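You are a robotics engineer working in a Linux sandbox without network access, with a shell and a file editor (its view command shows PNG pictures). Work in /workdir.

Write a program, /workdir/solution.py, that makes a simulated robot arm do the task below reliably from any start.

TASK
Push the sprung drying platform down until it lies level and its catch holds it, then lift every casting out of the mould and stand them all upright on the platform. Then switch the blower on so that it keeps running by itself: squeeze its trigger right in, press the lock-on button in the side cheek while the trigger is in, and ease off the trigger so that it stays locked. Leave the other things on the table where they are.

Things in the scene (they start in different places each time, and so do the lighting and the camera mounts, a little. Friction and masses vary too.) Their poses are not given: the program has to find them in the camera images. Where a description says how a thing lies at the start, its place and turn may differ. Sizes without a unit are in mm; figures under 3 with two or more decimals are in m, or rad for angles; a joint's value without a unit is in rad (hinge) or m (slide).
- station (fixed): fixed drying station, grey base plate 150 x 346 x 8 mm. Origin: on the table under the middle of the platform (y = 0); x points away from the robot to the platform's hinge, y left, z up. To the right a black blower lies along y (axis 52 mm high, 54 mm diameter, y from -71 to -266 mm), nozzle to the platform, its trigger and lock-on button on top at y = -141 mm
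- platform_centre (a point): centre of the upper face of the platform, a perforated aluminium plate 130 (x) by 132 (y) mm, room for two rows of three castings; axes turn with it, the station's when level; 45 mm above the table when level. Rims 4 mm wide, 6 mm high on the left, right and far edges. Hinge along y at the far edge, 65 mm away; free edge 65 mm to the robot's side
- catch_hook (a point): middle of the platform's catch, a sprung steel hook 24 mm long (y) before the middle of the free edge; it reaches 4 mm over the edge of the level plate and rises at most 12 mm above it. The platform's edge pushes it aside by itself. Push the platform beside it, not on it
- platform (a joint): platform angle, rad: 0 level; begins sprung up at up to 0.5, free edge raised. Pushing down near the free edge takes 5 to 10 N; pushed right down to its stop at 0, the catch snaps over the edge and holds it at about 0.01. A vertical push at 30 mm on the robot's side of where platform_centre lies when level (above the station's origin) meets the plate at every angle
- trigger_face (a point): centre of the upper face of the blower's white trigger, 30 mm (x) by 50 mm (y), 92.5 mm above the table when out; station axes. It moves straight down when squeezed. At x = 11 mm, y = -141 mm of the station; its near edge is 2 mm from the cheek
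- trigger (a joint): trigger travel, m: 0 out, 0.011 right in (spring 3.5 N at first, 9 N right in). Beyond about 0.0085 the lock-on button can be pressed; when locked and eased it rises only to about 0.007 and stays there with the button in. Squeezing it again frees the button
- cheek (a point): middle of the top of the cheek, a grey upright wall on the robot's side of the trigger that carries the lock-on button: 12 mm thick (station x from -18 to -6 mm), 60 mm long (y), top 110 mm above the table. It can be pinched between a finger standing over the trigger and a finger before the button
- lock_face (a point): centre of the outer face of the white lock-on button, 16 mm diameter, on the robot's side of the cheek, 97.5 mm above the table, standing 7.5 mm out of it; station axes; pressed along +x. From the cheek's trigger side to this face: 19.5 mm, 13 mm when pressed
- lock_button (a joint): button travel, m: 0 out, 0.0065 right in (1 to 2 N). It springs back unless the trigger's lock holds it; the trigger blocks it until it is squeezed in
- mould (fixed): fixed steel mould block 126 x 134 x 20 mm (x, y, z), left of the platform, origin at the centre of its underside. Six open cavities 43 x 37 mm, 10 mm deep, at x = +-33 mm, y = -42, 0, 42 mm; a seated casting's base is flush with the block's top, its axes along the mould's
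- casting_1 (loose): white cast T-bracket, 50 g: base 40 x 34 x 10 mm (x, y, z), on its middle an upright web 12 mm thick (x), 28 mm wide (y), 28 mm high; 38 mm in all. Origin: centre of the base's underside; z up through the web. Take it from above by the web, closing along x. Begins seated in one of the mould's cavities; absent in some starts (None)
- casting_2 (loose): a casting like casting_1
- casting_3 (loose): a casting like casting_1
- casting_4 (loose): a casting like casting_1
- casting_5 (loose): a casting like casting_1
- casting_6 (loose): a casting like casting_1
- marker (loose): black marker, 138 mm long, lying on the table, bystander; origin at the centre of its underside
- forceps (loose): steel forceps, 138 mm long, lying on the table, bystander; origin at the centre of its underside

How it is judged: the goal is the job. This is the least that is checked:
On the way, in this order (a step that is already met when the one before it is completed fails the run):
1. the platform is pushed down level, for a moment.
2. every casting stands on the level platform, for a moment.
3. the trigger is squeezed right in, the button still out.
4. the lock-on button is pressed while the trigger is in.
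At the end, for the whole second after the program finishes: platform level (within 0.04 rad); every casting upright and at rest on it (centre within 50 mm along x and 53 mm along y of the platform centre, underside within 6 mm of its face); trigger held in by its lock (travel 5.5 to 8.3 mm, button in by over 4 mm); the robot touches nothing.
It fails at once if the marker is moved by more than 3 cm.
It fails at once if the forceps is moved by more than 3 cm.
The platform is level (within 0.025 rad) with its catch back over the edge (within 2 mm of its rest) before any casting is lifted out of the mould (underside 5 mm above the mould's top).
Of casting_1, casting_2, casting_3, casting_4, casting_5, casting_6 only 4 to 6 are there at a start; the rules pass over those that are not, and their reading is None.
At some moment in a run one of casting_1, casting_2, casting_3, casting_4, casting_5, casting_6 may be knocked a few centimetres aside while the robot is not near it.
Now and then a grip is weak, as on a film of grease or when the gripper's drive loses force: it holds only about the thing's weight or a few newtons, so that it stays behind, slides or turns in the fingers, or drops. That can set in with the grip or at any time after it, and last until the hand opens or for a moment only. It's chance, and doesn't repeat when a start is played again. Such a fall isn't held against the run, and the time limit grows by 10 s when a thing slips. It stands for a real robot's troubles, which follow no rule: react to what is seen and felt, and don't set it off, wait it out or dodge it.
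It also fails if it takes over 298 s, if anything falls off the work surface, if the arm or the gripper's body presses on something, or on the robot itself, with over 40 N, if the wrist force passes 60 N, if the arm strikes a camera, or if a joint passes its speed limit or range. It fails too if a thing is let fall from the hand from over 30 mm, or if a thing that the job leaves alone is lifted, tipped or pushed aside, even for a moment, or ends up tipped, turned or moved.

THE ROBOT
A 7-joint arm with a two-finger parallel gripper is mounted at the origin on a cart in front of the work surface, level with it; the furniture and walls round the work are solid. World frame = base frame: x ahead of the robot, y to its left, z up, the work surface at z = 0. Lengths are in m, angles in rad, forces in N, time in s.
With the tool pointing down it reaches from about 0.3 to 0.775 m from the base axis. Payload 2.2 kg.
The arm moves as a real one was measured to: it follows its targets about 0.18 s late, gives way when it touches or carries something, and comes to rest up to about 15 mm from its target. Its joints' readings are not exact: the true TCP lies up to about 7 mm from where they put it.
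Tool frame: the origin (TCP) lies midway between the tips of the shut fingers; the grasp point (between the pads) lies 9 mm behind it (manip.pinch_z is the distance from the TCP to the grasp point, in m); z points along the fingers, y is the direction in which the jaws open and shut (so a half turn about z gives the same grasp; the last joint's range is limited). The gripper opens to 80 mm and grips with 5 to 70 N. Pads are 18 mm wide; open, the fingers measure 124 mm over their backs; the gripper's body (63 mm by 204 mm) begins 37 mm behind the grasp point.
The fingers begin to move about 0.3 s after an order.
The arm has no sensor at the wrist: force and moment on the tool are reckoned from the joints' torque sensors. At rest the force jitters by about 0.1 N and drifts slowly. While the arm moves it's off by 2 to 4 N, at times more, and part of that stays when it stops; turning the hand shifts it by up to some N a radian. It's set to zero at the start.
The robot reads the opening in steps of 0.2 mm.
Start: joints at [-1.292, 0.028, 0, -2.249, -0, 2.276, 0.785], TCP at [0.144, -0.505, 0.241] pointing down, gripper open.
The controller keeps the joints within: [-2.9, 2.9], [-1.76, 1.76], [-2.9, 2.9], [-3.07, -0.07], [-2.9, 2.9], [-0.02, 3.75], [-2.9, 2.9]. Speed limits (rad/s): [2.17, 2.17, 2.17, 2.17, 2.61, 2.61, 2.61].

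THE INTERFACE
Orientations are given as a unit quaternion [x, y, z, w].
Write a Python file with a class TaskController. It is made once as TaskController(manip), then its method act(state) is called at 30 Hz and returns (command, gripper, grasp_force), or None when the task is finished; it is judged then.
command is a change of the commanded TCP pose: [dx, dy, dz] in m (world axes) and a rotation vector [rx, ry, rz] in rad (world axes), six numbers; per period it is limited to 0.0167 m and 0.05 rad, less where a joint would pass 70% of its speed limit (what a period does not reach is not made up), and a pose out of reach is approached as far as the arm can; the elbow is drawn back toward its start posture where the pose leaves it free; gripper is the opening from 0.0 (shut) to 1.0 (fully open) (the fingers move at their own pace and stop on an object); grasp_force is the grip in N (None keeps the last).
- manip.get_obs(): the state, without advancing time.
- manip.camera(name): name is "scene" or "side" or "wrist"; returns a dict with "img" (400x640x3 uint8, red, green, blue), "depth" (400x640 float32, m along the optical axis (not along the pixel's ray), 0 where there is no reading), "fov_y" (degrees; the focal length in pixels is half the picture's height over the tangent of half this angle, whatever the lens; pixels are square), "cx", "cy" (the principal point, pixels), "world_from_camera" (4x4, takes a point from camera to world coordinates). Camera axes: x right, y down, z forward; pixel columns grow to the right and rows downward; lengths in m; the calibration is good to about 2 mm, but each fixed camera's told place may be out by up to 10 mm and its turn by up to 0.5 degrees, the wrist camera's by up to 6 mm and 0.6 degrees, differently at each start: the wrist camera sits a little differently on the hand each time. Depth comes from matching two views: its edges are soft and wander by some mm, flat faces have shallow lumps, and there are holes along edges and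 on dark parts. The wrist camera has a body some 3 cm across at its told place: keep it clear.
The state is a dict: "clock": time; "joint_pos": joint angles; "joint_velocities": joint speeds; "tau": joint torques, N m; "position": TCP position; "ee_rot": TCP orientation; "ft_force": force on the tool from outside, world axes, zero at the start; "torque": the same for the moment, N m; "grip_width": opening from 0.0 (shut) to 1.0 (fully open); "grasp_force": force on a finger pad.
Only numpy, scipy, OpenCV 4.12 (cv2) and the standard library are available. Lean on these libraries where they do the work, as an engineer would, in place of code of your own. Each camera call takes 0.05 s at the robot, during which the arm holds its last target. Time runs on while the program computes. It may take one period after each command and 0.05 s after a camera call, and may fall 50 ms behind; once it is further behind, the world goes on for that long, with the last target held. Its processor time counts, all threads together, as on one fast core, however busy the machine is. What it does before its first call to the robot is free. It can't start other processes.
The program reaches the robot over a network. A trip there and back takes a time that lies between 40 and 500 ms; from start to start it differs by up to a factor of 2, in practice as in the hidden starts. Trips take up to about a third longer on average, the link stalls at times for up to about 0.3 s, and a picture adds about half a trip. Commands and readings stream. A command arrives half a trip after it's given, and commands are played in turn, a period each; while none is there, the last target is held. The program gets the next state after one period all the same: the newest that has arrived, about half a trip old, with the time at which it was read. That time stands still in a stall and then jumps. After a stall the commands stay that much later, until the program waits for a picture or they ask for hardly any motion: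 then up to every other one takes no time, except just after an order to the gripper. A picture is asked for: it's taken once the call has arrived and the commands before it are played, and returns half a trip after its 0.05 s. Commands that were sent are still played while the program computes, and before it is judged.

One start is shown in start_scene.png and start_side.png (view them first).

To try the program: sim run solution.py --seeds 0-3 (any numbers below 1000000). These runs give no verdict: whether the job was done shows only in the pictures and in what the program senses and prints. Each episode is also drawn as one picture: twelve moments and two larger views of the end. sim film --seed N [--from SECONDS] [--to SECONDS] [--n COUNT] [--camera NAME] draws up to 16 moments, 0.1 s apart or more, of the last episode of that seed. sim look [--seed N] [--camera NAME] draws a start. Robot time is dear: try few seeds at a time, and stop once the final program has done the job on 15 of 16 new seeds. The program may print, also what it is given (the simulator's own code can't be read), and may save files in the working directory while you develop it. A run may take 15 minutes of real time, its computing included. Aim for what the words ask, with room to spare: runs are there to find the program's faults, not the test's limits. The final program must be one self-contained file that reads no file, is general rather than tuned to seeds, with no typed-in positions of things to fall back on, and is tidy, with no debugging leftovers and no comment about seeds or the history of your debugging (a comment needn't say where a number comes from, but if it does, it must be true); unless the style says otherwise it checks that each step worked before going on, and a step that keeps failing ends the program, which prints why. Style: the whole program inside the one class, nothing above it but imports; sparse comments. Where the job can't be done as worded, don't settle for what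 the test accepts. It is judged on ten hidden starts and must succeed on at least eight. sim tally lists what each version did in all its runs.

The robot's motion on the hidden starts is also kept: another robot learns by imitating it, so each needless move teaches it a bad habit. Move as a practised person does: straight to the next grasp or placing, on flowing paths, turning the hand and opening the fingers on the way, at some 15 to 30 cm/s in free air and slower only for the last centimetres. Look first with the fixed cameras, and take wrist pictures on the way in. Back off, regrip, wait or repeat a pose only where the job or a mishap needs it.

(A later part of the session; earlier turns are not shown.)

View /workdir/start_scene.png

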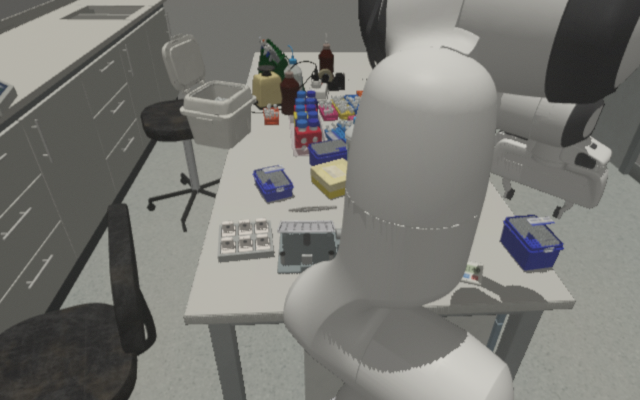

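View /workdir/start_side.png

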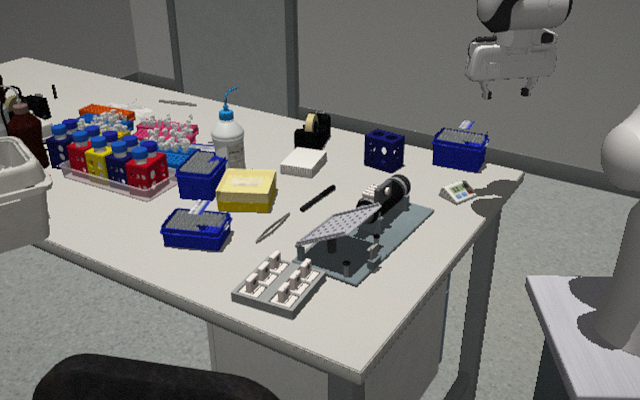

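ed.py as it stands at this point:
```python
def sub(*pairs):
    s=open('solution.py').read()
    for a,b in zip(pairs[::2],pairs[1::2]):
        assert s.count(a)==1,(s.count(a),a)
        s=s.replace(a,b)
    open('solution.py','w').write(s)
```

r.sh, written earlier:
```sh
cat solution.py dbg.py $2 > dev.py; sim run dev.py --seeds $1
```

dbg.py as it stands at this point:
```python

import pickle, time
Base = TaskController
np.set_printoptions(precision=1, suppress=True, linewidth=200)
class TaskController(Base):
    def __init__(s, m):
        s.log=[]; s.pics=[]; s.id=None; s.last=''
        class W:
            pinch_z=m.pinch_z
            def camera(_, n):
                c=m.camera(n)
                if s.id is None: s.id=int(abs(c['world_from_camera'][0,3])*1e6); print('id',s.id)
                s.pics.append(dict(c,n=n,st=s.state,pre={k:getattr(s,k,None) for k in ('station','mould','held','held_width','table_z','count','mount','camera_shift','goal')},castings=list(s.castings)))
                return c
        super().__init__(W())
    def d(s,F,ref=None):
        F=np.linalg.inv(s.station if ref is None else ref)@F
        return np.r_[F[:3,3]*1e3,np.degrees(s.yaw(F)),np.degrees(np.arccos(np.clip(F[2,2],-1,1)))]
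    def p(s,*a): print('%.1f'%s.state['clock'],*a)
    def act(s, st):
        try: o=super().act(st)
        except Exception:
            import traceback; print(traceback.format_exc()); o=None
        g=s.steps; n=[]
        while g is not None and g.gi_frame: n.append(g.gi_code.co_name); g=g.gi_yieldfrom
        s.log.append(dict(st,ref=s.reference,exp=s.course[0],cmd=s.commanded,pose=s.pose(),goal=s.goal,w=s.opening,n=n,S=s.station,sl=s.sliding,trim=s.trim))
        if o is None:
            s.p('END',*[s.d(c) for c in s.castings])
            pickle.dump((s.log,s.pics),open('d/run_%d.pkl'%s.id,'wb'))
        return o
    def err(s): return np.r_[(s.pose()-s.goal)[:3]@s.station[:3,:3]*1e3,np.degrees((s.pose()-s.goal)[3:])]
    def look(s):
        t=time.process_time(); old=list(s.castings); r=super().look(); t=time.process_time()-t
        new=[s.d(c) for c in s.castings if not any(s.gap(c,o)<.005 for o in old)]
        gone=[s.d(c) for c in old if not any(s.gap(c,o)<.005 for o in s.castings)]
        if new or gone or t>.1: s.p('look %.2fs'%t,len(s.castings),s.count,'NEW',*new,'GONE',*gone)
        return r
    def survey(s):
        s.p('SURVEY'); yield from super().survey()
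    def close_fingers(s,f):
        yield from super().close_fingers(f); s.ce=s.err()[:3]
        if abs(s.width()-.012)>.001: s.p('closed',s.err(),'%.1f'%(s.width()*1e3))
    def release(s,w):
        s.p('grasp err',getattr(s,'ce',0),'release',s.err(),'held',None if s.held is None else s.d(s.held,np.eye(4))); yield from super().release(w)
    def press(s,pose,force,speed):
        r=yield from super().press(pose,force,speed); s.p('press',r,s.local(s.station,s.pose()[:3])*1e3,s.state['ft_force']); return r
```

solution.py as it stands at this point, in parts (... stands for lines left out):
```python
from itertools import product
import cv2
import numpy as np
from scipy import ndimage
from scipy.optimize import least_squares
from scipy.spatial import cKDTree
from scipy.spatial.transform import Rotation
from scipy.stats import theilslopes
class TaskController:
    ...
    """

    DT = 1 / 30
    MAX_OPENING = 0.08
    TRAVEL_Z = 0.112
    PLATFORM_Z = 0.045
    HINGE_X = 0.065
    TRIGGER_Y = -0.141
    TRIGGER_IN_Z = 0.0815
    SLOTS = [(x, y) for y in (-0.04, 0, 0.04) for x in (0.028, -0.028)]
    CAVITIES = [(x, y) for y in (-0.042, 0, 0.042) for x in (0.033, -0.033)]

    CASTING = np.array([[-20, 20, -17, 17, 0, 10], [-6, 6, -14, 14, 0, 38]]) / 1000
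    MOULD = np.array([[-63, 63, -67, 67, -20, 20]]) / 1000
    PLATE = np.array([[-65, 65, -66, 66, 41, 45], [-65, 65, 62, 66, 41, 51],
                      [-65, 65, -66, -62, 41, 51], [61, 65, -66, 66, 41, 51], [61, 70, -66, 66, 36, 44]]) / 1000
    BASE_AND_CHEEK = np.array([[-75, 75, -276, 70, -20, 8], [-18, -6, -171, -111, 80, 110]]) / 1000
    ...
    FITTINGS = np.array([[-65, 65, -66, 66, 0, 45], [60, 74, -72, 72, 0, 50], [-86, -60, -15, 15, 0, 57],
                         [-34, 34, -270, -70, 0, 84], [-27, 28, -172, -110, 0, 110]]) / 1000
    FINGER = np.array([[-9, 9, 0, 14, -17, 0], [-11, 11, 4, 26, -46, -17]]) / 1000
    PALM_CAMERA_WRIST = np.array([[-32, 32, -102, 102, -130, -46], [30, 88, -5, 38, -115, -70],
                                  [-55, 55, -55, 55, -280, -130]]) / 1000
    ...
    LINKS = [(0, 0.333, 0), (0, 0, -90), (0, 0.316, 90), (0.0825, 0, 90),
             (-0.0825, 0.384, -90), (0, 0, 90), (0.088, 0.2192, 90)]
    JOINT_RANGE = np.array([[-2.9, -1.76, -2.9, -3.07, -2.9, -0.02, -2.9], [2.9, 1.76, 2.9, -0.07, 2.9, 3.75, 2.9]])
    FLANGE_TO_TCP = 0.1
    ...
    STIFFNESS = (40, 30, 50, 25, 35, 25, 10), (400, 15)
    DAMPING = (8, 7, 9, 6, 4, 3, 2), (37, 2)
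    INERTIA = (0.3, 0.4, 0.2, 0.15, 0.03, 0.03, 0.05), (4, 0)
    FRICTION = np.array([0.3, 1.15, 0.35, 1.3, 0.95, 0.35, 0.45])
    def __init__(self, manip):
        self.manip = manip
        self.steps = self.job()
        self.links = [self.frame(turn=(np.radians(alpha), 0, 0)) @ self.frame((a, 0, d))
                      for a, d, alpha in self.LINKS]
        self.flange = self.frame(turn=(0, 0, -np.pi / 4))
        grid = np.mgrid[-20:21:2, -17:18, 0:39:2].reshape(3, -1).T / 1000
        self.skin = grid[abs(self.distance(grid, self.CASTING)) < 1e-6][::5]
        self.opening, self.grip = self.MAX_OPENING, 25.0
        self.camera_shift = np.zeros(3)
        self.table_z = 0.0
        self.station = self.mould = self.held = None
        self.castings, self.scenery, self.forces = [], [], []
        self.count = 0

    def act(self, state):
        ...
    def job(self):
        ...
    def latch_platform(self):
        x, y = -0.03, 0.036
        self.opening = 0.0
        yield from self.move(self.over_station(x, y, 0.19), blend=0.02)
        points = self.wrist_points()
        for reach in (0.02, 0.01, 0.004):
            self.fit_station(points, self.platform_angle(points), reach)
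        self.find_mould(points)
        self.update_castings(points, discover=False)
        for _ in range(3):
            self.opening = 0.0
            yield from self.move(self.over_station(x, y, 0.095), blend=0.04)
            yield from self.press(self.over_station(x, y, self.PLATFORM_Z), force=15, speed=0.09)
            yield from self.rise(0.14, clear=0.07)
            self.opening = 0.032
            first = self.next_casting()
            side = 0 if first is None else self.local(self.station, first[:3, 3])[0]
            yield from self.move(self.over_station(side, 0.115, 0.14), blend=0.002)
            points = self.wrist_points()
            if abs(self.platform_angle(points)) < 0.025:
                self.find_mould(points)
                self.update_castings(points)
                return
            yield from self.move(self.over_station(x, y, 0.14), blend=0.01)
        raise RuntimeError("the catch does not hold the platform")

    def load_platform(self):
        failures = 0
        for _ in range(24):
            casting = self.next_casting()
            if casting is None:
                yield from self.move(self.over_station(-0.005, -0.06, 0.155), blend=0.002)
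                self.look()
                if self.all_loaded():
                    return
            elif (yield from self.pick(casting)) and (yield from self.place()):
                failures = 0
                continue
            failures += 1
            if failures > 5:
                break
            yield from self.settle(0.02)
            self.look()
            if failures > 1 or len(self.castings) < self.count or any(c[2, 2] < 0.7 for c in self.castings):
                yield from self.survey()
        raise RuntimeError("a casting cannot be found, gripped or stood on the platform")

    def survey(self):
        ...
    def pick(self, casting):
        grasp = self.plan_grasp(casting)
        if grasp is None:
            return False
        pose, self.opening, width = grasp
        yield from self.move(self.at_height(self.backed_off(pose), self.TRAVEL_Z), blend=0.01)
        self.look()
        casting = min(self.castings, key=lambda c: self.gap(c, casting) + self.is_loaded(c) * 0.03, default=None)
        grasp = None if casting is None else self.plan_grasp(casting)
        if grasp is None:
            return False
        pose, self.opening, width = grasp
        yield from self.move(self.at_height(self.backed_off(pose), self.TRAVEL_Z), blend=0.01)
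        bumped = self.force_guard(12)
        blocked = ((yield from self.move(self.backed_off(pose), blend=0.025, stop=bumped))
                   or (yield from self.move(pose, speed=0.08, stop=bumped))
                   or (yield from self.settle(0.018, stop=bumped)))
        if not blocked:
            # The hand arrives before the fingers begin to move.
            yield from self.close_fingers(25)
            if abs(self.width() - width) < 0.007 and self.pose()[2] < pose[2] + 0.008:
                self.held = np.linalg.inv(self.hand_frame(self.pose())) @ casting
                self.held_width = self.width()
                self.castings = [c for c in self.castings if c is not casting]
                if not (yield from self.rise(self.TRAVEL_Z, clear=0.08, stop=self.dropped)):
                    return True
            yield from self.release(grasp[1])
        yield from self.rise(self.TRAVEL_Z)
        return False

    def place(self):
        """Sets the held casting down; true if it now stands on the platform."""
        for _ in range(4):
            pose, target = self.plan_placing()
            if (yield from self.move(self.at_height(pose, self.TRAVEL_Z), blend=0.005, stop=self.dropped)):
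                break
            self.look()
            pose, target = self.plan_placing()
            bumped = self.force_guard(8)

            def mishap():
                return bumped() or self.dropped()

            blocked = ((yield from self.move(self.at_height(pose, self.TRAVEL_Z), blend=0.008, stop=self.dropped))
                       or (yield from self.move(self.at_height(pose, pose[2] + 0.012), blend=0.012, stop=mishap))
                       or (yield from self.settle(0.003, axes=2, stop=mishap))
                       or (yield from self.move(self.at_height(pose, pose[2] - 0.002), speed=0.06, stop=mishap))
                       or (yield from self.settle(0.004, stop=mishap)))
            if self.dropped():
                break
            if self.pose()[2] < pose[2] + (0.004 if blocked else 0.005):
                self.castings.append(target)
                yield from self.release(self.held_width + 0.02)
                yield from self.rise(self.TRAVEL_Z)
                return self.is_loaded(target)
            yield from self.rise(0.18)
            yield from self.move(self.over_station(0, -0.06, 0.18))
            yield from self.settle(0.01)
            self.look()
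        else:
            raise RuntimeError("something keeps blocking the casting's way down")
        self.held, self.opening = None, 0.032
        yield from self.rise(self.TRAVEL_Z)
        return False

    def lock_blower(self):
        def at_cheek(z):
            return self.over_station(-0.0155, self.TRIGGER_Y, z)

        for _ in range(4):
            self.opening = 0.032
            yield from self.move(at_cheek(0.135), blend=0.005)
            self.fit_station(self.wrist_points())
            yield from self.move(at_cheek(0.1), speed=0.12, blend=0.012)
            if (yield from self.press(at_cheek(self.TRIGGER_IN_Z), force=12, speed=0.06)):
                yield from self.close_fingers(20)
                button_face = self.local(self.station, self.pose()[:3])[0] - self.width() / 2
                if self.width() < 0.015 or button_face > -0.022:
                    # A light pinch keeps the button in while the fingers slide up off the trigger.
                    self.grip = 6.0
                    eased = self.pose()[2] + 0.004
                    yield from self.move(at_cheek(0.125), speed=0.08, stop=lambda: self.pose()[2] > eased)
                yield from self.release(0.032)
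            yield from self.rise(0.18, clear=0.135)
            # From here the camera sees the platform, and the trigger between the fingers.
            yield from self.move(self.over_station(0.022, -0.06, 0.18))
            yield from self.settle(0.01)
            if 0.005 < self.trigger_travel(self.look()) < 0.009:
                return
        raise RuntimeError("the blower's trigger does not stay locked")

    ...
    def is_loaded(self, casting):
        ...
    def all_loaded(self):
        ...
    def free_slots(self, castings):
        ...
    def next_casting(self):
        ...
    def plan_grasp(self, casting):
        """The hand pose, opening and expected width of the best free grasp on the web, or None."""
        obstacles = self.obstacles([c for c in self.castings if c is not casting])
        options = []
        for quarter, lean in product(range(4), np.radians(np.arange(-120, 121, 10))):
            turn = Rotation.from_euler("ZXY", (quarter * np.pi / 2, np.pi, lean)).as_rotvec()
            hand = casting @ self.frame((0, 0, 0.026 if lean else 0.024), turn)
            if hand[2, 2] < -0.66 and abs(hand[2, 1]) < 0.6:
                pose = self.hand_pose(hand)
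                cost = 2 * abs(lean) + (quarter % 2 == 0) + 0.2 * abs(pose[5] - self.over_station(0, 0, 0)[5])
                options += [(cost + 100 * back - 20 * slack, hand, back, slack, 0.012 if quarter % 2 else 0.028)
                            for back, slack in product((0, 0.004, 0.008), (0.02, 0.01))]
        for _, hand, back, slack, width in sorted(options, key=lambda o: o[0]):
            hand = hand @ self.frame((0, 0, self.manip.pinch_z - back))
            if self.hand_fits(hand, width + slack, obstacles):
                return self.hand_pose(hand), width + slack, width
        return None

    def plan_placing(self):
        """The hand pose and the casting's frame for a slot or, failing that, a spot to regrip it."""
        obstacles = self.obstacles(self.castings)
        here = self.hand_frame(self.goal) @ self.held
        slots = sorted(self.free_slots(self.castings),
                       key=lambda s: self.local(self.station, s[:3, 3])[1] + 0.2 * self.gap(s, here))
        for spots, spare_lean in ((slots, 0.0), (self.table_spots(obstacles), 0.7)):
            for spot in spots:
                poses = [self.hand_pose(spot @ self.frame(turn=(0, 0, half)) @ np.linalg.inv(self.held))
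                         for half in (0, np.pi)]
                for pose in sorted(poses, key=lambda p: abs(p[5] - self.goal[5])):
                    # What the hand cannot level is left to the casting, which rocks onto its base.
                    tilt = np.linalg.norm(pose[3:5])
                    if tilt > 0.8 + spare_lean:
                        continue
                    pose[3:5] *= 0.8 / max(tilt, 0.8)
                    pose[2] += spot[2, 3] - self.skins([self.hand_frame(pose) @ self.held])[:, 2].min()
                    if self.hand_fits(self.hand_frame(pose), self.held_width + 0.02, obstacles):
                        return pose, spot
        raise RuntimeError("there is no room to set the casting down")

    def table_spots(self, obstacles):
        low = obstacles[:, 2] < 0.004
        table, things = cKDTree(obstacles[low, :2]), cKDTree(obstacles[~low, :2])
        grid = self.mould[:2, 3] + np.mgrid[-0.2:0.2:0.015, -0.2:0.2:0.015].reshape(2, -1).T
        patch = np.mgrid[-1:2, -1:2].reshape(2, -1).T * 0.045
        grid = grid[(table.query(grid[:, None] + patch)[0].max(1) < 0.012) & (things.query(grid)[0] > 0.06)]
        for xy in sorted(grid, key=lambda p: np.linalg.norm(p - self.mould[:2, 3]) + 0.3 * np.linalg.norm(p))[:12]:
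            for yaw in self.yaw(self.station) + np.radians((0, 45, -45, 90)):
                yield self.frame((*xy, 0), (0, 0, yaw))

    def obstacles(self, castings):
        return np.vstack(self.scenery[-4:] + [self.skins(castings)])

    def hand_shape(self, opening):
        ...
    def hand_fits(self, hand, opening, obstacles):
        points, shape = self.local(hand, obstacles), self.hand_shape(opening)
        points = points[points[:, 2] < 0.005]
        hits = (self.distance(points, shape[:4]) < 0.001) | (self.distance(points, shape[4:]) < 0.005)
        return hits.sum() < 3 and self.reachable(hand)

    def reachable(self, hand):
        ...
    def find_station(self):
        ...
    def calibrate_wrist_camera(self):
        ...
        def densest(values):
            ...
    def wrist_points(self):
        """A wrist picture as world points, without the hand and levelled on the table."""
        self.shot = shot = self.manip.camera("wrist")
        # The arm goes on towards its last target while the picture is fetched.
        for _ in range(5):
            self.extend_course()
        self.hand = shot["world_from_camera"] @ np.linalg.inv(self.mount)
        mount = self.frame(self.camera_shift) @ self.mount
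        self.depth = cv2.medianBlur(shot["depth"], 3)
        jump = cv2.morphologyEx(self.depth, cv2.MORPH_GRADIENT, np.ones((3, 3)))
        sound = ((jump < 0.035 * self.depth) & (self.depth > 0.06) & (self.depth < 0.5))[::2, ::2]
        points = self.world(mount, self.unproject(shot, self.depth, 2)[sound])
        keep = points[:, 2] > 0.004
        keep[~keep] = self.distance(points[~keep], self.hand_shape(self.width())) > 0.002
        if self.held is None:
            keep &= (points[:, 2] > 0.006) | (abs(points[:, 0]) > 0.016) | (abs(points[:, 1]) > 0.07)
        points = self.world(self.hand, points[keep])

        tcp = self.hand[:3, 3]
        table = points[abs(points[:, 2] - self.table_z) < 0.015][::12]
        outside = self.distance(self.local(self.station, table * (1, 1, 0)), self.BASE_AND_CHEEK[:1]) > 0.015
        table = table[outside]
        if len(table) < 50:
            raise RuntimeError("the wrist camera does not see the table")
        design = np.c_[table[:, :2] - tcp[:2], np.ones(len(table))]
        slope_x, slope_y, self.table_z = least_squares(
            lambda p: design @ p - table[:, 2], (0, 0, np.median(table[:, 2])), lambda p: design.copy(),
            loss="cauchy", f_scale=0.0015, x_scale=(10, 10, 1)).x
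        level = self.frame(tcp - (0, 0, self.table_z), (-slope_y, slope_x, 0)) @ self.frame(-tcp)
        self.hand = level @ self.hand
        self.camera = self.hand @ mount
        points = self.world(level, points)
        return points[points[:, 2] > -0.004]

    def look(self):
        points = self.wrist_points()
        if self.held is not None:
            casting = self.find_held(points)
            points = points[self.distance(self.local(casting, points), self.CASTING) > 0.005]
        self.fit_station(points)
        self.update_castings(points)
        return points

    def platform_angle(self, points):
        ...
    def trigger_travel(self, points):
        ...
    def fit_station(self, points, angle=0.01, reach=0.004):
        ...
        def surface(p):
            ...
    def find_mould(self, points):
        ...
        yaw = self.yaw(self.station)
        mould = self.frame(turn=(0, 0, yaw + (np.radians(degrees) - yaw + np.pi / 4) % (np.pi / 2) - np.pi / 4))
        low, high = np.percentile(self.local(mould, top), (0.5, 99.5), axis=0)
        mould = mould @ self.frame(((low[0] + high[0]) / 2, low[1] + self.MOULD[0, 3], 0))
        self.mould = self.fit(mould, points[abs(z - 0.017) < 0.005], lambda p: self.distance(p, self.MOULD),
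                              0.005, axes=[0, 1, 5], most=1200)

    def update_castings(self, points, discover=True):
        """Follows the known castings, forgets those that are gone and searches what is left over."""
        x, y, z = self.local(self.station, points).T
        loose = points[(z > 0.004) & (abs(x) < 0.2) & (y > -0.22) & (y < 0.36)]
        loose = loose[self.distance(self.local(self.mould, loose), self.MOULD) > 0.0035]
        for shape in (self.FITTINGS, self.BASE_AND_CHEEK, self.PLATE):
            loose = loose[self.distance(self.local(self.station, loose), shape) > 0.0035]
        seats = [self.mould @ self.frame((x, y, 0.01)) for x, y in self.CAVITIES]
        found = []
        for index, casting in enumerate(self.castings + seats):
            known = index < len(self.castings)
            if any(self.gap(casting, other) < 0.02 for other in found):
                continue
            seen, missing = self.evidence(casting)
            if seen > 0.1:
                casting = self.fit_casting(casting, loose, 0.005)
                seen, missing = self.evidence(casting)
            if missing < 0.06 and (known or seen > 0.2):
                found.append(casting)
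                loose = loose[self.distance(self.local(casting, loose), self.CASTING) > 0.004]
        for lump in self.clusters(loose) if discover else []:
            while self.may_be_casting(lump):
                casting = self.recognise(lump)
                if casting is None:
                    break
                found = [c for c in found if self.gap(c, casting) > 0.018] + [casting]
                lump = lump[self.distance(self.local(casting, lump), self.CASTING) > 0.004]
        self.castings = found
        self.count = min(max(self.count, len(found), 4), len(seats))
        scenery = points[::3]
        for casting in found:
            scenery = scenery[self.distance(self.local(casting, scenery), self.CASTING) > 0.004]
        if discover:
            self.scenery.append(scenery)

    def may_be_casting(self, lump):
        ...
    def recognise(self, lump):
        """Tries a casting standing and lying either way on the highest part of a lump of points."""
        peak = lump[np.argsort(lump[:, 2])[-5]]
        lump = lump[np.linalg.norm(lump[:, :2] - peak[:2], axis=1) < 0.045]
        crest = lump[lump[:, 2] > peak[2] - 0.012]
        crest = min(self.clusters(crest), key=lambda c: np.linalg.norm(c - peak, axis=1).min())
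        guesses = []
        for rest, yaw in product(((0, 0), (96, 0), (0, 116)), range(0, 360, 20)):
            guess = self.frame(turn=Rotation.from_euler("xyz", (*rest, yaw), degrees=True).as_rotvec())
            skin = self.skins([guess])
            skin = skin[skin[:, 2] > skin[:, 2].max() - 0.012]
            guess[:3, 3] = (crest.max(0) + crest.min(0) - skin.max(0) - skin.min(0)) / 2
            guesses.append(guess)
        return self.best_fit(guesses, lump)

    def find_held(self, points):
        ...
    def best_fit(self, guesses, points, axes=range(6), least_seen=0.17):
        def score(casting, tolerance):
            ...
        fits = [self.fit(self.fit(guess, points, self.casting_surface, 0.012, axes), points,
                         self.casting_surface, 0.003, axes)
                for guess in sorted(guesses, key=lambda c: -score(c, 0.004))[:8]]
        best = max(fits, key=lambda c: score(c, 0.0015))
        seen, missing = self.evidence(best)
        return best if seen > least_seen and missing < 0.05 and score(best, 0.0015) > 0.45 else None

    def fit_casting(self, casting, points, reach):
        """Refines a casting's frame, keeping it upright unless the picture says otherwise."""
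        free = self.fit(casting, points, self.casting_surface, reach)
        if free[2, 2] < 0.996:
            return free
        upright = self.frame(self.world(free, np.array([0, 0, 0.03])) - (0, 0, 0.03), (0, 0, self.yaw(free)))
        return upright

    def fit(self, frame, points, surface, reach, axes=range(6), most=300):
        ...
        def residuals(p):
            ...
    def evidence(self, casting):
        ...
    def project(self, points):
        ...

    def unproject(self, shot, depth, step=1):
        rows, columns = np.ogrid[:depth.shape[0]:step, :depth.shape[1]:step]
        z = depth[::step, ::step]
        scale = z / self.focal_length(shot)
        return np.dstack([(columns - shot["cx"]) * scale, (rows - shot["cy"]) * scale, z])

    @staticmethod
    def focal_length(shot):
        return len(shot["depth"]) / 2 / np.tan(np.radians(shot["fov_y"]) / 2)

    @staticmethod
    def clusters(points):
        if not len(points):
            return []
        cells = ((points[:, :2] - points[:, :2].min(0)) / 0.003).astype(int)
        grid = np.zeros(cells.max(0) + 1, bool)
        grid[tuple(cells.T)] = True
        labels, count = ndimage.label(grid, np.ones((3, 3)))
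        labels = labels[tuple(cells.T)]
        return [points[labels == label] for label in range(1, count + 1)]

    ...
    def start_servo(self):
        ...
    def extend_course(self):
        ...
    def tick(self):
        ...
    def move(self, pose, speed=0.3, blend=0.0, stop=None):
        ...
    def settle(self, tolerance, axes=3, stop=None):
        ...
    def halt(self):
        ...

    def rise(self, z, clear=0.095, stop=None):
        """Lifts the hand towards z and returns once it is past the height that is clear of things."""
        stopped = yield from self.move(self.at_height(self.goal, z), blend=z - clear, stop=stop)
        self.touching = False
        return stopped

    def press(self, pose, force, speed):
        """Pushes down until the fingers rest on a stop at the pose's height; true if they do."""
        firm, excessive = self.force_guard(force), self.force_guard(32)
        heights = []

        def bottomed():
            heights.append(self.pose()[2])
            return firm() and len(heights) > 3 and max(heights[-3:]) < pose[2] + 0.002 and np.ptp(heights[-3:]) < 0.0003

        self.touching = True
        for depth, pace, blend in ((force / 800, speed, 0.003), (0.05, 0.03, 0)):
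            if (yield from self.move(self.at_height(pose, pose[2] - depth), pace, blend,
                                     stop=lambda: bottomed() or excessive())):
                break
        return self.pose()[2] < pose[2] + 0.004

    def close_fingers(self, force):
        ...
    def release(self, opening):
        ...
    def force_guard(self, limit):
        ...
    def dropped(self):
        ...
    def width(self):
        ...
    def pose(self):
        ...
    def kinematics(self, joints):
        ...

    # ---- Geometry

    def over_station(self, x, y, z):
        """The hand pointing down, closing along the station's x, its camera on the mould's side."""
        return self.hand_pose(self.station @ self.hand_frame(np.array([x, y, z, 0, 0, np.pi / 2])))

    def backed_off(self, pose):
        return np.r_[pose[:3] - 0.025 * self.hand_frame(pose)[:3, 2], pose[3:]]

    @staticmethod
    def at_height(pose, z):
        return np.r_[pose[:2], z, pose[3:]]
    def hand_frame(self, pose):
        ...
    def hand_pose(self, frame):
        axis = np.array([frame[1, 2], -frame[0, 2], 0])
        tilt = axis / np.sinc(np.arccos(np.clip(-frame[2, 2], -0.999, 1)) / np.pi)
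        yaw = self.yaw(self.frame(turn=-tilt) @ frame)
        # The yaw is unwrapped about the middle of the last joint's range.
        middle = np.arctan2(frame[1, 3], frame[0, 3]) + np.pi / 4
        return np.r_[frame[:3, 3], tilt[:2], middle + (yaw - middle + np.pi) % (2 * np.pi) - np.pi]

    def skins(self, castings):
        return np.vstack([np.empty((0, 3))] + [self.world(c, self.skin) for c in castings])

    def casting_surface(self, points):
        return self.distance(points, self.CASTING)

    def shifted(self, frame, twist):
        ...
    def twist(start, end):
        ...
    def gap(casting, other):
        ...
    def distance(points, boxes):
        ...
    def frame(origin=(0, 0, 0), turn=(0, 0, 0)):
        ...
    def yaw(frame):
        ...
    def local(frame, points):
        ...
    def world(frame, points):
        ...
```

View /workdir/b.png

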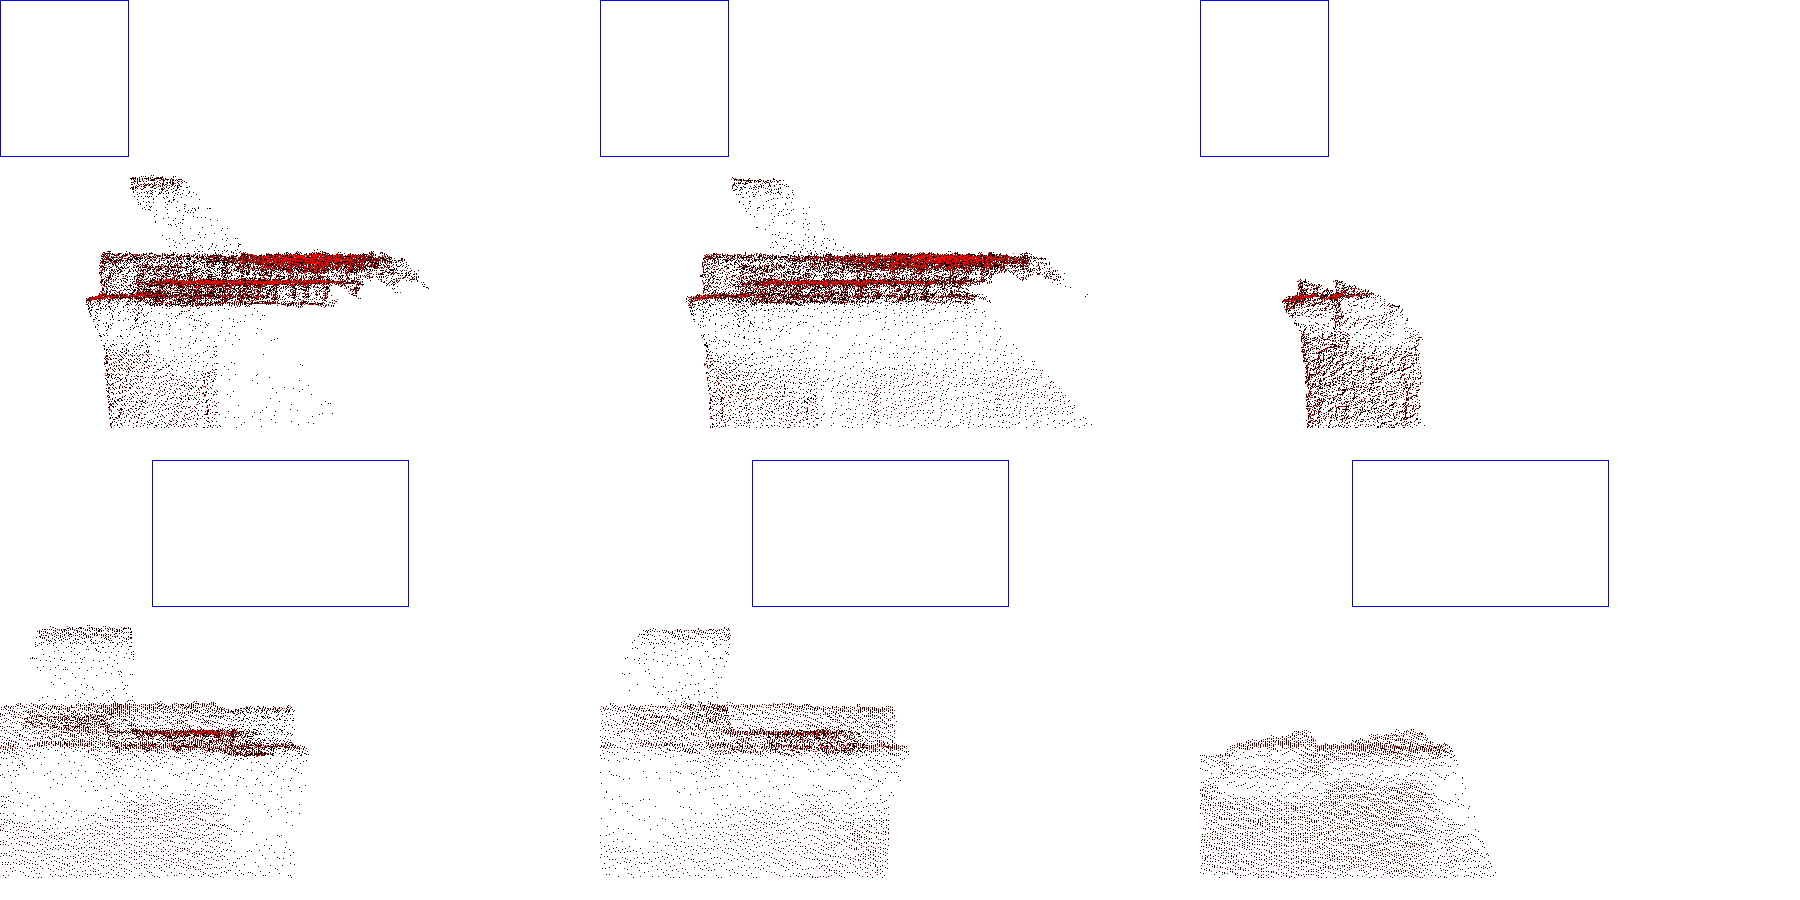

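```bash
cd /workdir; export OMP_NUM_THREADS=1; python3 - <<'E'
from ed import sub
s=open('solution.py').read()
a=s.index("    def update_castings");b=s.index("        guesses = []\n")
s=s[:a]+'''    def update_scene(self, points, search=True):
        """Sorts what is not table, mould or station into castings and things to keep clear of."""
        raised = points[:, 2] > 0.004
        raised[raised] = self.from_fixtures(points[raised]) > 0.0035
        loose = self.follow_castings(points[raised])
        if not search:
            return
        for lump in self.clusters(loose[loose[:, 2] > 0.02]):
            if len(lump) < 40:
                continue
            apart = np.median(self.from_fixtures(lump * (1, 1, 0))) > 0.02
            if apart and self.is_bystander(lump):
                # Depth misses thin parts, so a bystander counts as solid to above its highest point.
                lid = np.c_[lump[:, :2], np.full(len(lump), np.sort(lump[:, 2])[-5] + 0.013)]
                self.bystanders = self.thinned(np.vstack([self.bystanders, lump, lid]))
                continue
            while len(lump) >= 40 and (casting := self.recognise(lump, loose)) is not None:
                self.add_casting(casting)
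                lump, loose, self.scenery = (self.without(casting, p) for p in (lump, loose, self.scenery))
        flat = loose[(loose[:, 2] < 0.02) & (self.from_fixtures(loose * (1, 1, 0)) > 0.01)]
        self.scenery = self.thinned(np.vstack([self.scenery, points[~raised][::2], flat]))
        self.count = max(self.count, sum(self.evidence(c)[0] > 0.2 for c in self.castings))

    def follow_castings(self, loose):
        """Refits the known castings, forgets those that are gone and returns the points left over."""
        known, self.castings = self.castings, []
        for index, casting in enumerate(known + self.seats()):
            if any(self.gap(casting, other) < 0.02 for other in self.castings):
                continue
            if self.evidence(casting)[0] > 0.1:
                casting = self.fit_casting(casting, loose)
            seen, missing = self.evidence(casting)
            if missing < 0.06 and (index < len(known) or seen > 0.2):
                self.castings.append(casting)
                loose = self.without(casting, loose)
                if seen > 0.2:
                    self.unseen_seats = [s for s in self.unseen_seats if self.gap(s, casting) > 0.02]
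        # A cavity is taken to be full until it has been seen.
        presumed = [s for s in self.unseen_seats if any(self.gap(s, c) < 0.02 for c in self.castings)]
        self.count = max(self.count - len(self.unseen_seats) + len(presumed), self.FEWEST_CASTINGS)
        self.unseen_seats = presumed
        return loose

    def add_casting(self, casting):
        """A newly found casting replaces any it overlaps, or else a hidden one nearby if none is missing."""
        skin = self.skins([casting])
        others = [c for c in self.castings if np.mean(self.casting_surface(self.local(c, skin)) < -0.002) < 0.02]
        if len(others) + (self.held is not None) >= self.count:
            hidden = [c for c in others if self.gap(c, casting) < 0.07 and self.evidence(c)[0] < 0.15]
            moved = min(hidden, key=lambda c: self.gap(c, casting), default=None)
            others = [c for c in others if c is not moved]
        self.castings = others + [casting]

    def is_bystander(self, lump):
        rows, columns, _ = self.project(lump)
        colour = np.median(self.shot["img"][rows, columns], axis=0)
        return (np.ptp(lump[:, :2], axis=0).max() > 0.06 or colour.min() < 0.72 * colour.max()
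                or self.from_fixtures(lump * (1, 1, 0)).min() > 0.15
                or np.median(cKDTree(self.bystanders).query(lump)[0]) < 0.005)

    def recognise(self, lump, loose):
        """Tries a casting standing and lying either way on the highest part of a lump of points."""
        peak = lump[np.argsort(lump[:, 2])[-5]]
        crest = lump[lump[:, 2] > peak[2] - 0.012]
        crest = min(self.clusters(crest), key=lambda c: np.linalg.norm(c - peak, axis=1).min())
'''+s[b:]
a=s.index("    def plan_placing");b=s.index("    def table_spots")
s=s[:a]+'''    def plan_placing(self):
        """The hand pose and the casting's frame for a slot or, failing that, a spot to regrip it."""
        obstacles = self.obstacles(self.castings)
        here = self.hand_frame(self.goal) @ self.held
        slots = sorted(self.free_slots(self.castings),
                       key=lambda s: self.local(self.station, s[:3, 3])[1] + 0.2 * self.gap(s, here))
        for spot, pose in self.placings(slots, obstacles):
            pose[2] += spot[2, 3] - self.skins([self.hand_frame(pose) @ self.held])[:, 2].min()
            if self.hand_fits(self.hand_frame(pose), self.held_width + 0.02, obstacles):
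                return pose, spot
        raise RuntimeError("there is no room to set the casting down")

    def placings(self, slots, obstacles):
        def hand_poses(spot):
            frames = [spot @ self.frame(turn=(0, 0, half)) @ np.linalg.inv(self.held) for half in (0, np.pi)]
            return sorted(map(self.hand_pose, frames), key=lambda p: abs(p[5] - self.goal[5]))

        lean = np.arccos(np.clip(-self.held[2, 2], -1, 1))
        if lean < 0.8:
            for way, slot in product(range(2), slots):
                yield slot, hand_poses(slot)[way]
        # What the hand cannot level is left to the casting, which rocks onto its base.
        for spot, tilt in product(self.table_spots(obstacles), (0.85, 0.7)):
            for pose in hand_poses(spot):
                pose[3:5] *= tilt / max(lean, tilt)
                yield spot, pose

'''+s[b:]
s=s.replace("update_castings(points, discover=False)","update_scene(points, search=False)").replace("update_castings","update_scene")
open('solution.py','w').write(s)
sub("        return self.best_fit(guesses, lump)\n","        return self.best_fit(guesses, loose[np.linalg.norm(loose[:, :2] - crest[:, :2].mean(0), axis=1) < 0.04])\n",
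"np.vstack(self.scenery[-4:] + [self.skins(castings)])","np.vstack([self.scenery, self.bystanders, self.skins(castings)])",
"""        self.castings, self.scenery, self.forces = [], [], []
        self.count = 0
""","""        self.castings, self.unseen_seats, self.forces = [], [], []
        self.scenery = self.bystanders = np.empty((0, 3))
        self.count = len(self.CAVITIES)
""",
"    TRIGGER_Y = -0.141\n","    FEWEST_CASTINGS = 4\n    TRIGGER_Y = -0.141\n",
"""        self.update_scene(points, search=False)""","""        self.castings, self.unseen_seats = self.seats(), self.seats()
        self.update_scene(points, search=False)""",
"""            side = 0 if first is None else self.local(self.station, first[:3, 3])[0]
            yield from self.move(self.over_station(side, 0.115, 0.14), blend=0.002)
""","""            ahead, left, _ = self.local(self.station, (self.mould if first is None else first)[:3, 3])
            yield from self.move(self.over_station(ahead, min(left, 0.14), 0.14))
""",
"""                self.find_mould(points)
                self.update""","""                self.fit_station(points, reach=0.008)
                self.find_mould(points)
                self.update""",
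"""        yield from self.move(self.at_height(self.backed_off(pose), self.TRAVEL_Z), blend=0.01)
        self.look()
        casting = min(self.castings, key=lambda c: self.gap(c, casting) + self.is_loaded(c) * 0.03, default=None)
        grasp = None if casting is None else self.plan_grasp(casting)
        if grasp is None:
            return False
        pose, self.opening, width = grasp
        yield from self.move(self.at_height(self.backed_off(pose), self.TRAVEL_Z), blend=0.01)
""","""        just_seen = self.looked_from is self.goal and self.evidence(casting)[0] > 0.2
        if not just_seen or np.linalg.norm((pose - self.goal)[:2]) > 0.03:
            yield from self.move(self.hover(self.backed_off(pose)), blend=0.01)
            self.look()
            casting = next((c for c in self.castings if self.gap(c, casting) < 0.02), None)
            grasp = None if casting is None else self.plan_grasp(casting)
            if grasp is None:
                return False
            pose, self.opening, width = grasp
        yield from self.move(self.at_height(self.backed_off(pose), self.goal[2]), blend=0.01)
""",
"self.release(grasp[1])","self.release(max(grasp[1], self.width() + 0.01))",
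"self.move(self.at_height(pose, self.TRAVEL_Z), blend=0.005","self.move(self.hover(pose), blend=0.005",
"self.move(self.at_height(pose, self.TRAVEL_Z), blend=0.008","self.move(self.hover(pose), blend=0.008",
"""            self.look()
            pose, target = self.plan_placing()
""","""            self.look()
            if len(self.castings) + 1 < self.count:
                yield from self.look_past_held()
            if self.dropped():
                break
            pose, target = self.plan_placing()
""",
"""            yield from self.rise(0.18)
            yield from self.move(self.over_station(0, -0.06, 0.18))
            yield from self.settle(0.01)
            self.look()
""","""            yield from self.look_past_held()
""",
"""    def lock_blower(self):""","""    def look_past_held(self):
        yield from self.rise(0.16, clear=0.13)
        yield from self.move(self.over_station(0, -0.06, 0.16))
        yield from self.settle(0.015)
        self.look()

    def lock_blower(self):""",
"pose[2] + (0.004 if blocked else 0.005)","pose[2] + 0.0045",
"""            blocked = ((yield from self.move(self.hover(pose), blend=0.008, stop=self.dropped))
                       or (yield from self.move(self.at_height(pose, pose[2] + 0.012), blend=0.012, stop=mishap))
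                       or (yield from self.settle(0.003, axes=2, stop=mishap))
                       or (yield from self.move(self.at_height(pose, pose[2] - 0.002), speed=0.06, stop=mishap))
                       or (yield from self.settle(0.004, stop=mishap)))
""","""            yield from self.move(self.hover(pose), blend=0.008, stop=self.dropped)
            yield from self.lower(pose)
""",
"""            bumped = self.force_guard(8)

            def mishap():
                return bumped() or self.dropped()

""","",
"""    def press(self""","""    def lower(self, pose):
        \"\"\"Brings the held casting down, the last centimetre slowly, until it arrives or meets something.\"\"\"
        bumped = self.force_guard(7)

        def stop():
            return bumped() or self.dropped()

        for stage in (self.move(self.at_height(pose, pose[2] + 0.012), blend=0.012, stop=stop),
                      self.settle(0.003, axes=2, stop=stop),
                      self.move(self.at_height(pose, pose[2] - 0.002), speed=0.06, stop=stop),
                      self.settle(0.005, stop=stop)):
            if (yield from stage):
                return

    def press(self""",
"    def fit_casting(self, casting, points, reach):","    def fit_casting(self, casting, points):",
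"self.casting_surface, reach)\n        if free","self.casting_surface, 0.005)\n        if free",
"""        upright = self.frame(self.world(free, np.array([0, 0, 0.03])) - (0, 0, 0.03), (0, 0, self.yaw(free)))
        return upright
""","""        return self.frame(self.world(free, np.array([0, 0, 0.03])) - (0, 0, 0.03), (0, 0, self.yaw(free)))
""",
"""            casting = self.find_held(points)
            points = points[self.distance(self.local(casting, points), self.CASTING) > 0.005]
""","""            points = self.without(self.find_held(points), points)
""",
"""        # The arm goes on""","""        self.looked_from = self.goal
        # The arm goes on""",
"product((0, 0.004, 0.008), (0.02, 0.01))","product((0, 0.004, 0.008, 0.012), (0.02, 0.01))",
"cost + 100 * back - 20 * slack","cost + 25 * back - 20 * slack",
"shape[4:]) < 0.005","shape[4:]) < 0.003",
"        points = points[points[:, 2] < 0.005]\n","        points = points[(points[:, 2] < 0.005) & (abs(points[:, :2]) < 0.11).all(1)]\n",
"""    def backed_off(""","""    def hover(self, pose):
        return self.at_height(pose, self.TRAVEL_Z + 0.03 * np.linalg.norm(pose[3:5]))

    def backed_off(""",
"""    def skins(""","""    def seats(self):
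        return [self.mould @ self.frame((x, y, 0.01)) for x, y in self.CAVITIES]

    def from_fixtures(self, points):
        station = np.vstack([self.FITTINGS, self.BASE_AND_CHEEK, self.PLATE])
        return np.minimum(self.distance(self.local(self.mould, points), self.MOULD),
                          self.distance(self.local(self.station, points), station))

    def without(self, casting, points):
        return points[(self.casting_surface(self.local(casting, points)) > 0.004) | (points[:, 2] < 0.003)]

    def skins(""",
"""    @staticmethod
    def clusters""","""    @staticmethod
    def thinned(points):
        return points[np.unique(np.rint(points / 0.003) @ (1e6, 1e3, 1), return_index=True)[1]]

    @staticmethod
    def clusters""")
E
sed -i "s/'camera_shift','goal')/'camera_shift','goal','unseen_seats','bystanders')/" dbg.py
sh r.sh 5-7 inj.py | cut -c1-260
```

```text
seed 5: ran (53.81 s, 0.53 s of it while the program computed)
  peaks (forces smoothed over 0.04 s; joint_speed as a share of its limit): {'wrist_N': 22.98, 'joint_speed': 0.42}
  printed:
    id 517164
    5.5 press True [-31.7  38.1  45.7] [-7.1 -2.1 16.6]
    10.6 grasp err [ 1.2  1.5 -0.3] release [ 0.6  0.9  4.3 -0.2  0.2 -0.2] held [  0.7  -1.   14.4  89.8 179.8]
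    13.9 INJECT drop 4
    14.8 look 0.08s 4 4 NEW [-13.1  23.3  63.7 -35.8  96.1] GONE
    14.8 SURVEY
    16.2 plan grasp 0.04s [-12.3  22.7  63.8 -35.3  96.7] (array([  4.7, -16. ,  16. ]), 0.032)
    17.1 plan grasp 0.04s [-11.6  22.8  63.6 -34.9  95.5] (array([  4.9, -14.8,  16.2]), 0.032)
    19.0 INJECT knock 0.026567675454246494
    19.0 plan place 0.02s [-172.6  134.4    0.     0.     0. ] [  31.2  -25.2 -129.5]
    21.9 plan place 0.02s [-172.6  134.4    0.     0.     0. ] [  37.9  -30.6 -129.5]
    23.9 grasp err [ 0.9  2.2 -0.5] release [-0.2  0.1  4.2 -0.1  0.1 -0. ] held [24.4  0.3 -5.7 89.4 99.5]
    25.1 look 0.09s 4 4 NEW [-173.8  147.6   -0.2 -176.8    0.1] GONE [-172.6  134.4    0.     0.     0. ]
    25.1 SURVEY
    34.5 grasp err [ 0.9  1.4 -0.3] release [ 0.5  1.6  4.4 -0.3  0.3 -0.2] held [  0.2  -0.8  14.5  89.8 179.6]
    38.6 INJECT drop 13
    39.8 look 0.09s 4 4 NEW [-31.5  12.8  45.9 -11.8   0.5] GONE
    45.5 grasp err [ 1.1  1.8 -0.9] release [ 0.3  1.5  4.5 -0.2  0.2 -0.4] held [  0.7  -1.1  14.  -90.3 179.7]
    49.0 press True [ -16.1 -139.1   82.6] [-7.7 -3.7 13.9]
    49.7 closed [ 6.1  1.9 21.1 -0.8 -0.9 -0.5] 16.5
    50.5 grasp err [ 6.1  1.9 21.1] release [  4.3   2.  -22.6  -0.5  -0.7  -0.5] held None
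    Done: 4 castings on the platform, blower locked on
    52.1 END [-25.6 -39.3  45.8  -1.1   0. ] [ 31.4 -39.2  45.4  -1.8   0. ] [-32.9  12.6  45.9 -12.9   0. ] [31.7  0.7 45.3 -0.2  0. ]
seed 6: ran (53.97 s, 1.0 s of it while the program computed)
  peaks (forces smoothed over 0.04 s; joint_speed as a share of its limit): {'wrist_N': 24.0, 'joint_speed': 0.48}
  printed:
    id 491921
    5.1 press True [-30.6  38.3  45.5] [-16.2  -2.   17.6]
    10.0 grasp err [1.  1.2 0. ] release [-0.1  1.1  4.5 -0.4  0.4 -0.1] held [  1.   -0.8  14.5  90.  179.7]
    13.6 INJECT drop 2
    14.9 look 0.08s 5 5 NEW [47.5 91.1 19.9 11.9  0.5] GONE
    17.6 INJECT knock 0.017671048913781736
    19.4 grasp err [1.1 1.4 0.1] release [-1.8  1.5  3.9 -0.2  0.3 -0.3] held [ -0.1  -1.3  14.7  89.8 179.5]
    25.1 grasp err [1.  1.9 0.1] release [ 0.7  2.1  3.8 -0.2  0.2 -0.3] held [ -0.2  -0.9  14.7  89.8 179.7]
    26.6 look 0.11s 5 5 NEW GONE
    28.6 INJECT drop 8
    29.6 look 0.29s 5 5 NEW [-24.3 -21.2  45.7   0.9   0.9] [ 30.   12.7  45.  -12.2   2. ] [ 29.5  84.8  19.8 179.6   8.6] GONE [-27.9 -40.4  45.    0.1   0. ] [32.3  1.1 45.4  0.3  0. ]
    30.3 look 0.15s 5 5 NEW GONE
    32.4 look 0.10s 4 5 NEW [ 20.2 -20.2  45.3 -11.3   1. ] GONE [ 30.2 -40.6  45.4   0.4   0. ]
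    33.9 grasp err [ 1.   1.1 -0.4] release [ 0.7  0.4  4.7  0.1  0.2 -0.2] held [ -0.8  -0.9  14.8  89.7 179.9]
    34.6 plan grasp 0.00s [  30.6   83.7   19.8 -176.8    8.2] (array([ 6.7, -4.7, 56.4]), 0.032)
    35.0 plan grasp 0.01s [ 29.6  84.7  19.9 179.2   8.2] (array([ 6.2, -5.4, 52.4]), 0.032)
    38.5 grasp err [ 0.8  1.7 -0.2] release [-1.3  1.   3.8 -0.3  0.3 -0.3] held [ -1.   -0.8  14.4 -90.1 178.7]
    44.9 grasp err [0.8 1.4 0.1] release [ 0.5 -0.1  4.3 -0.1  0.2 -0.2] held [ -0.7  -0.7  26.4  89.8 179.2]
    48.5 press True [ -16.3 -139.1   82.6] [-14.3   1.1  13.8]
    49.3 closed [ 5.9  2.  23.2 -0.9 -0.9 -0.4] 16.7
    50.4 grasp err [ 5.9  2.  23.2] release [  3.4   2.2 -32.3  -0.5  -0.6  -0.4] held None
    Done: 5 castings on the platform, blower locked on
    52.2 END [ 31.4   9.7  45.3 -10.7   0. ] [ 18.5 -22.1  45.5 -15.6   0. ] [-26.    1.5  45.9   0.6   0. ] [-25.9  41.3  45.8  -1.6   0. ] [-25.2 -40.7  45.8  -1.3   0. ]
seed 7: ran (53.35 s, 0.64 s of it while the program computed)
  peaks (forces smoothed over 0.04 s; joint_speed as a share of its limit): {'wrist_N': 22.49, 'joint_speed': 0.35}
  printed:
    id 491535
    5.2 press True [-30.7  38.7  45.4] [-12.3   4.1  18.3]
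    10.6 grasp err [ 1.1  1.5 -0.2] release [ 1.1  0.1  4.2  0.   0.2 -0. ] held [  0.1  -1.3  14.5  89.9 179.8]
    14.2 INJECT drop 12
    15.2 look 0.08s 6 6 NEW [18.5 -7.8 45.4 -0.9  0.3] GONE
    17.3 INJECT knock 0.018997349128669017
    18.5 grasp err [1.4 1.8 0.5] release [ 0.5  1.7  3.9 -0.3  0.3 -0.3] held [ -0.9  -1.4  15.6  90.  179.2]
    22.8 look 0.10s 5 6 NEW [ 30.7 -18.6  45.3 179.6   0.6] GONE [ 27.4 -40.9  45.    0.1   0. ]
    24.1 grasp err [ 1.1  1.7 -0.1] release [ 0.2  1.5  4.  -0.2  0.2 -0.3] held [ -2.   -1.2  14.7  89.8 179.2]
    26.8 INJECT drop 10
    28.3 look 0.09s 6 6 NEW [ 26.3 -38.4  45.3   4.    0.1] GONE
    33.4 grasp err [1.  1.5 0.3] release [-1.1  1.4  4.2 -0.3  0.3 -0.3] held [ -2.3  -1.2  15.   89.8 179.2]
    39.0 grasp err [1.1 1.8 0. ] release [-0.5  1.6  4.  -0.2  0.2 -0.4] held [  0.7  -1.3  14.8  89.8 179.4]
    44.8 grasp err [0.8 1.7 0.4] release [-0.1  0.1  4.1 -0.1  0.2 -0.3] held [ -2.5  -1.   14.9  89.8 179. ]
    46.3 look 0.11s 6 6 NEW GONE
    48.8 press True [ -14.8 -139.3   82.4] [-10.3   4.6  14. ]
    49.4 closed [ 5.7  1.7 19.5 -0.7 -0.8 -0.5] 17.0
    50.2 grasp err [ 5.7  1.7 19.5] release [  3.2   1.8 -21.8  -0.4  -0.5  -0.5] held None
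    Done: 6 castings on the platform, blower locked on
    51.8 END [-25.1 -40.3  45.7   0.8   0. ] [-25.6   2.5  45.7  -0.1   0. ] [ 27.1 -38.4  45.4   3.8   0. ] [-25.5  43.1  45.8  -0.3   0. ] [31.2 39.2 45.3  3.7  0. ] [30.3  2.2 45.4 -7.7  0. ]
seed 5 drawn, picture: /workdir/pics/film_21_5.png
seed 6 drawn, picture: /workdir/pics/film_21_6.png
seed 7 drawn, picture: /workdir/pics/film_21_7.png
3 run
```

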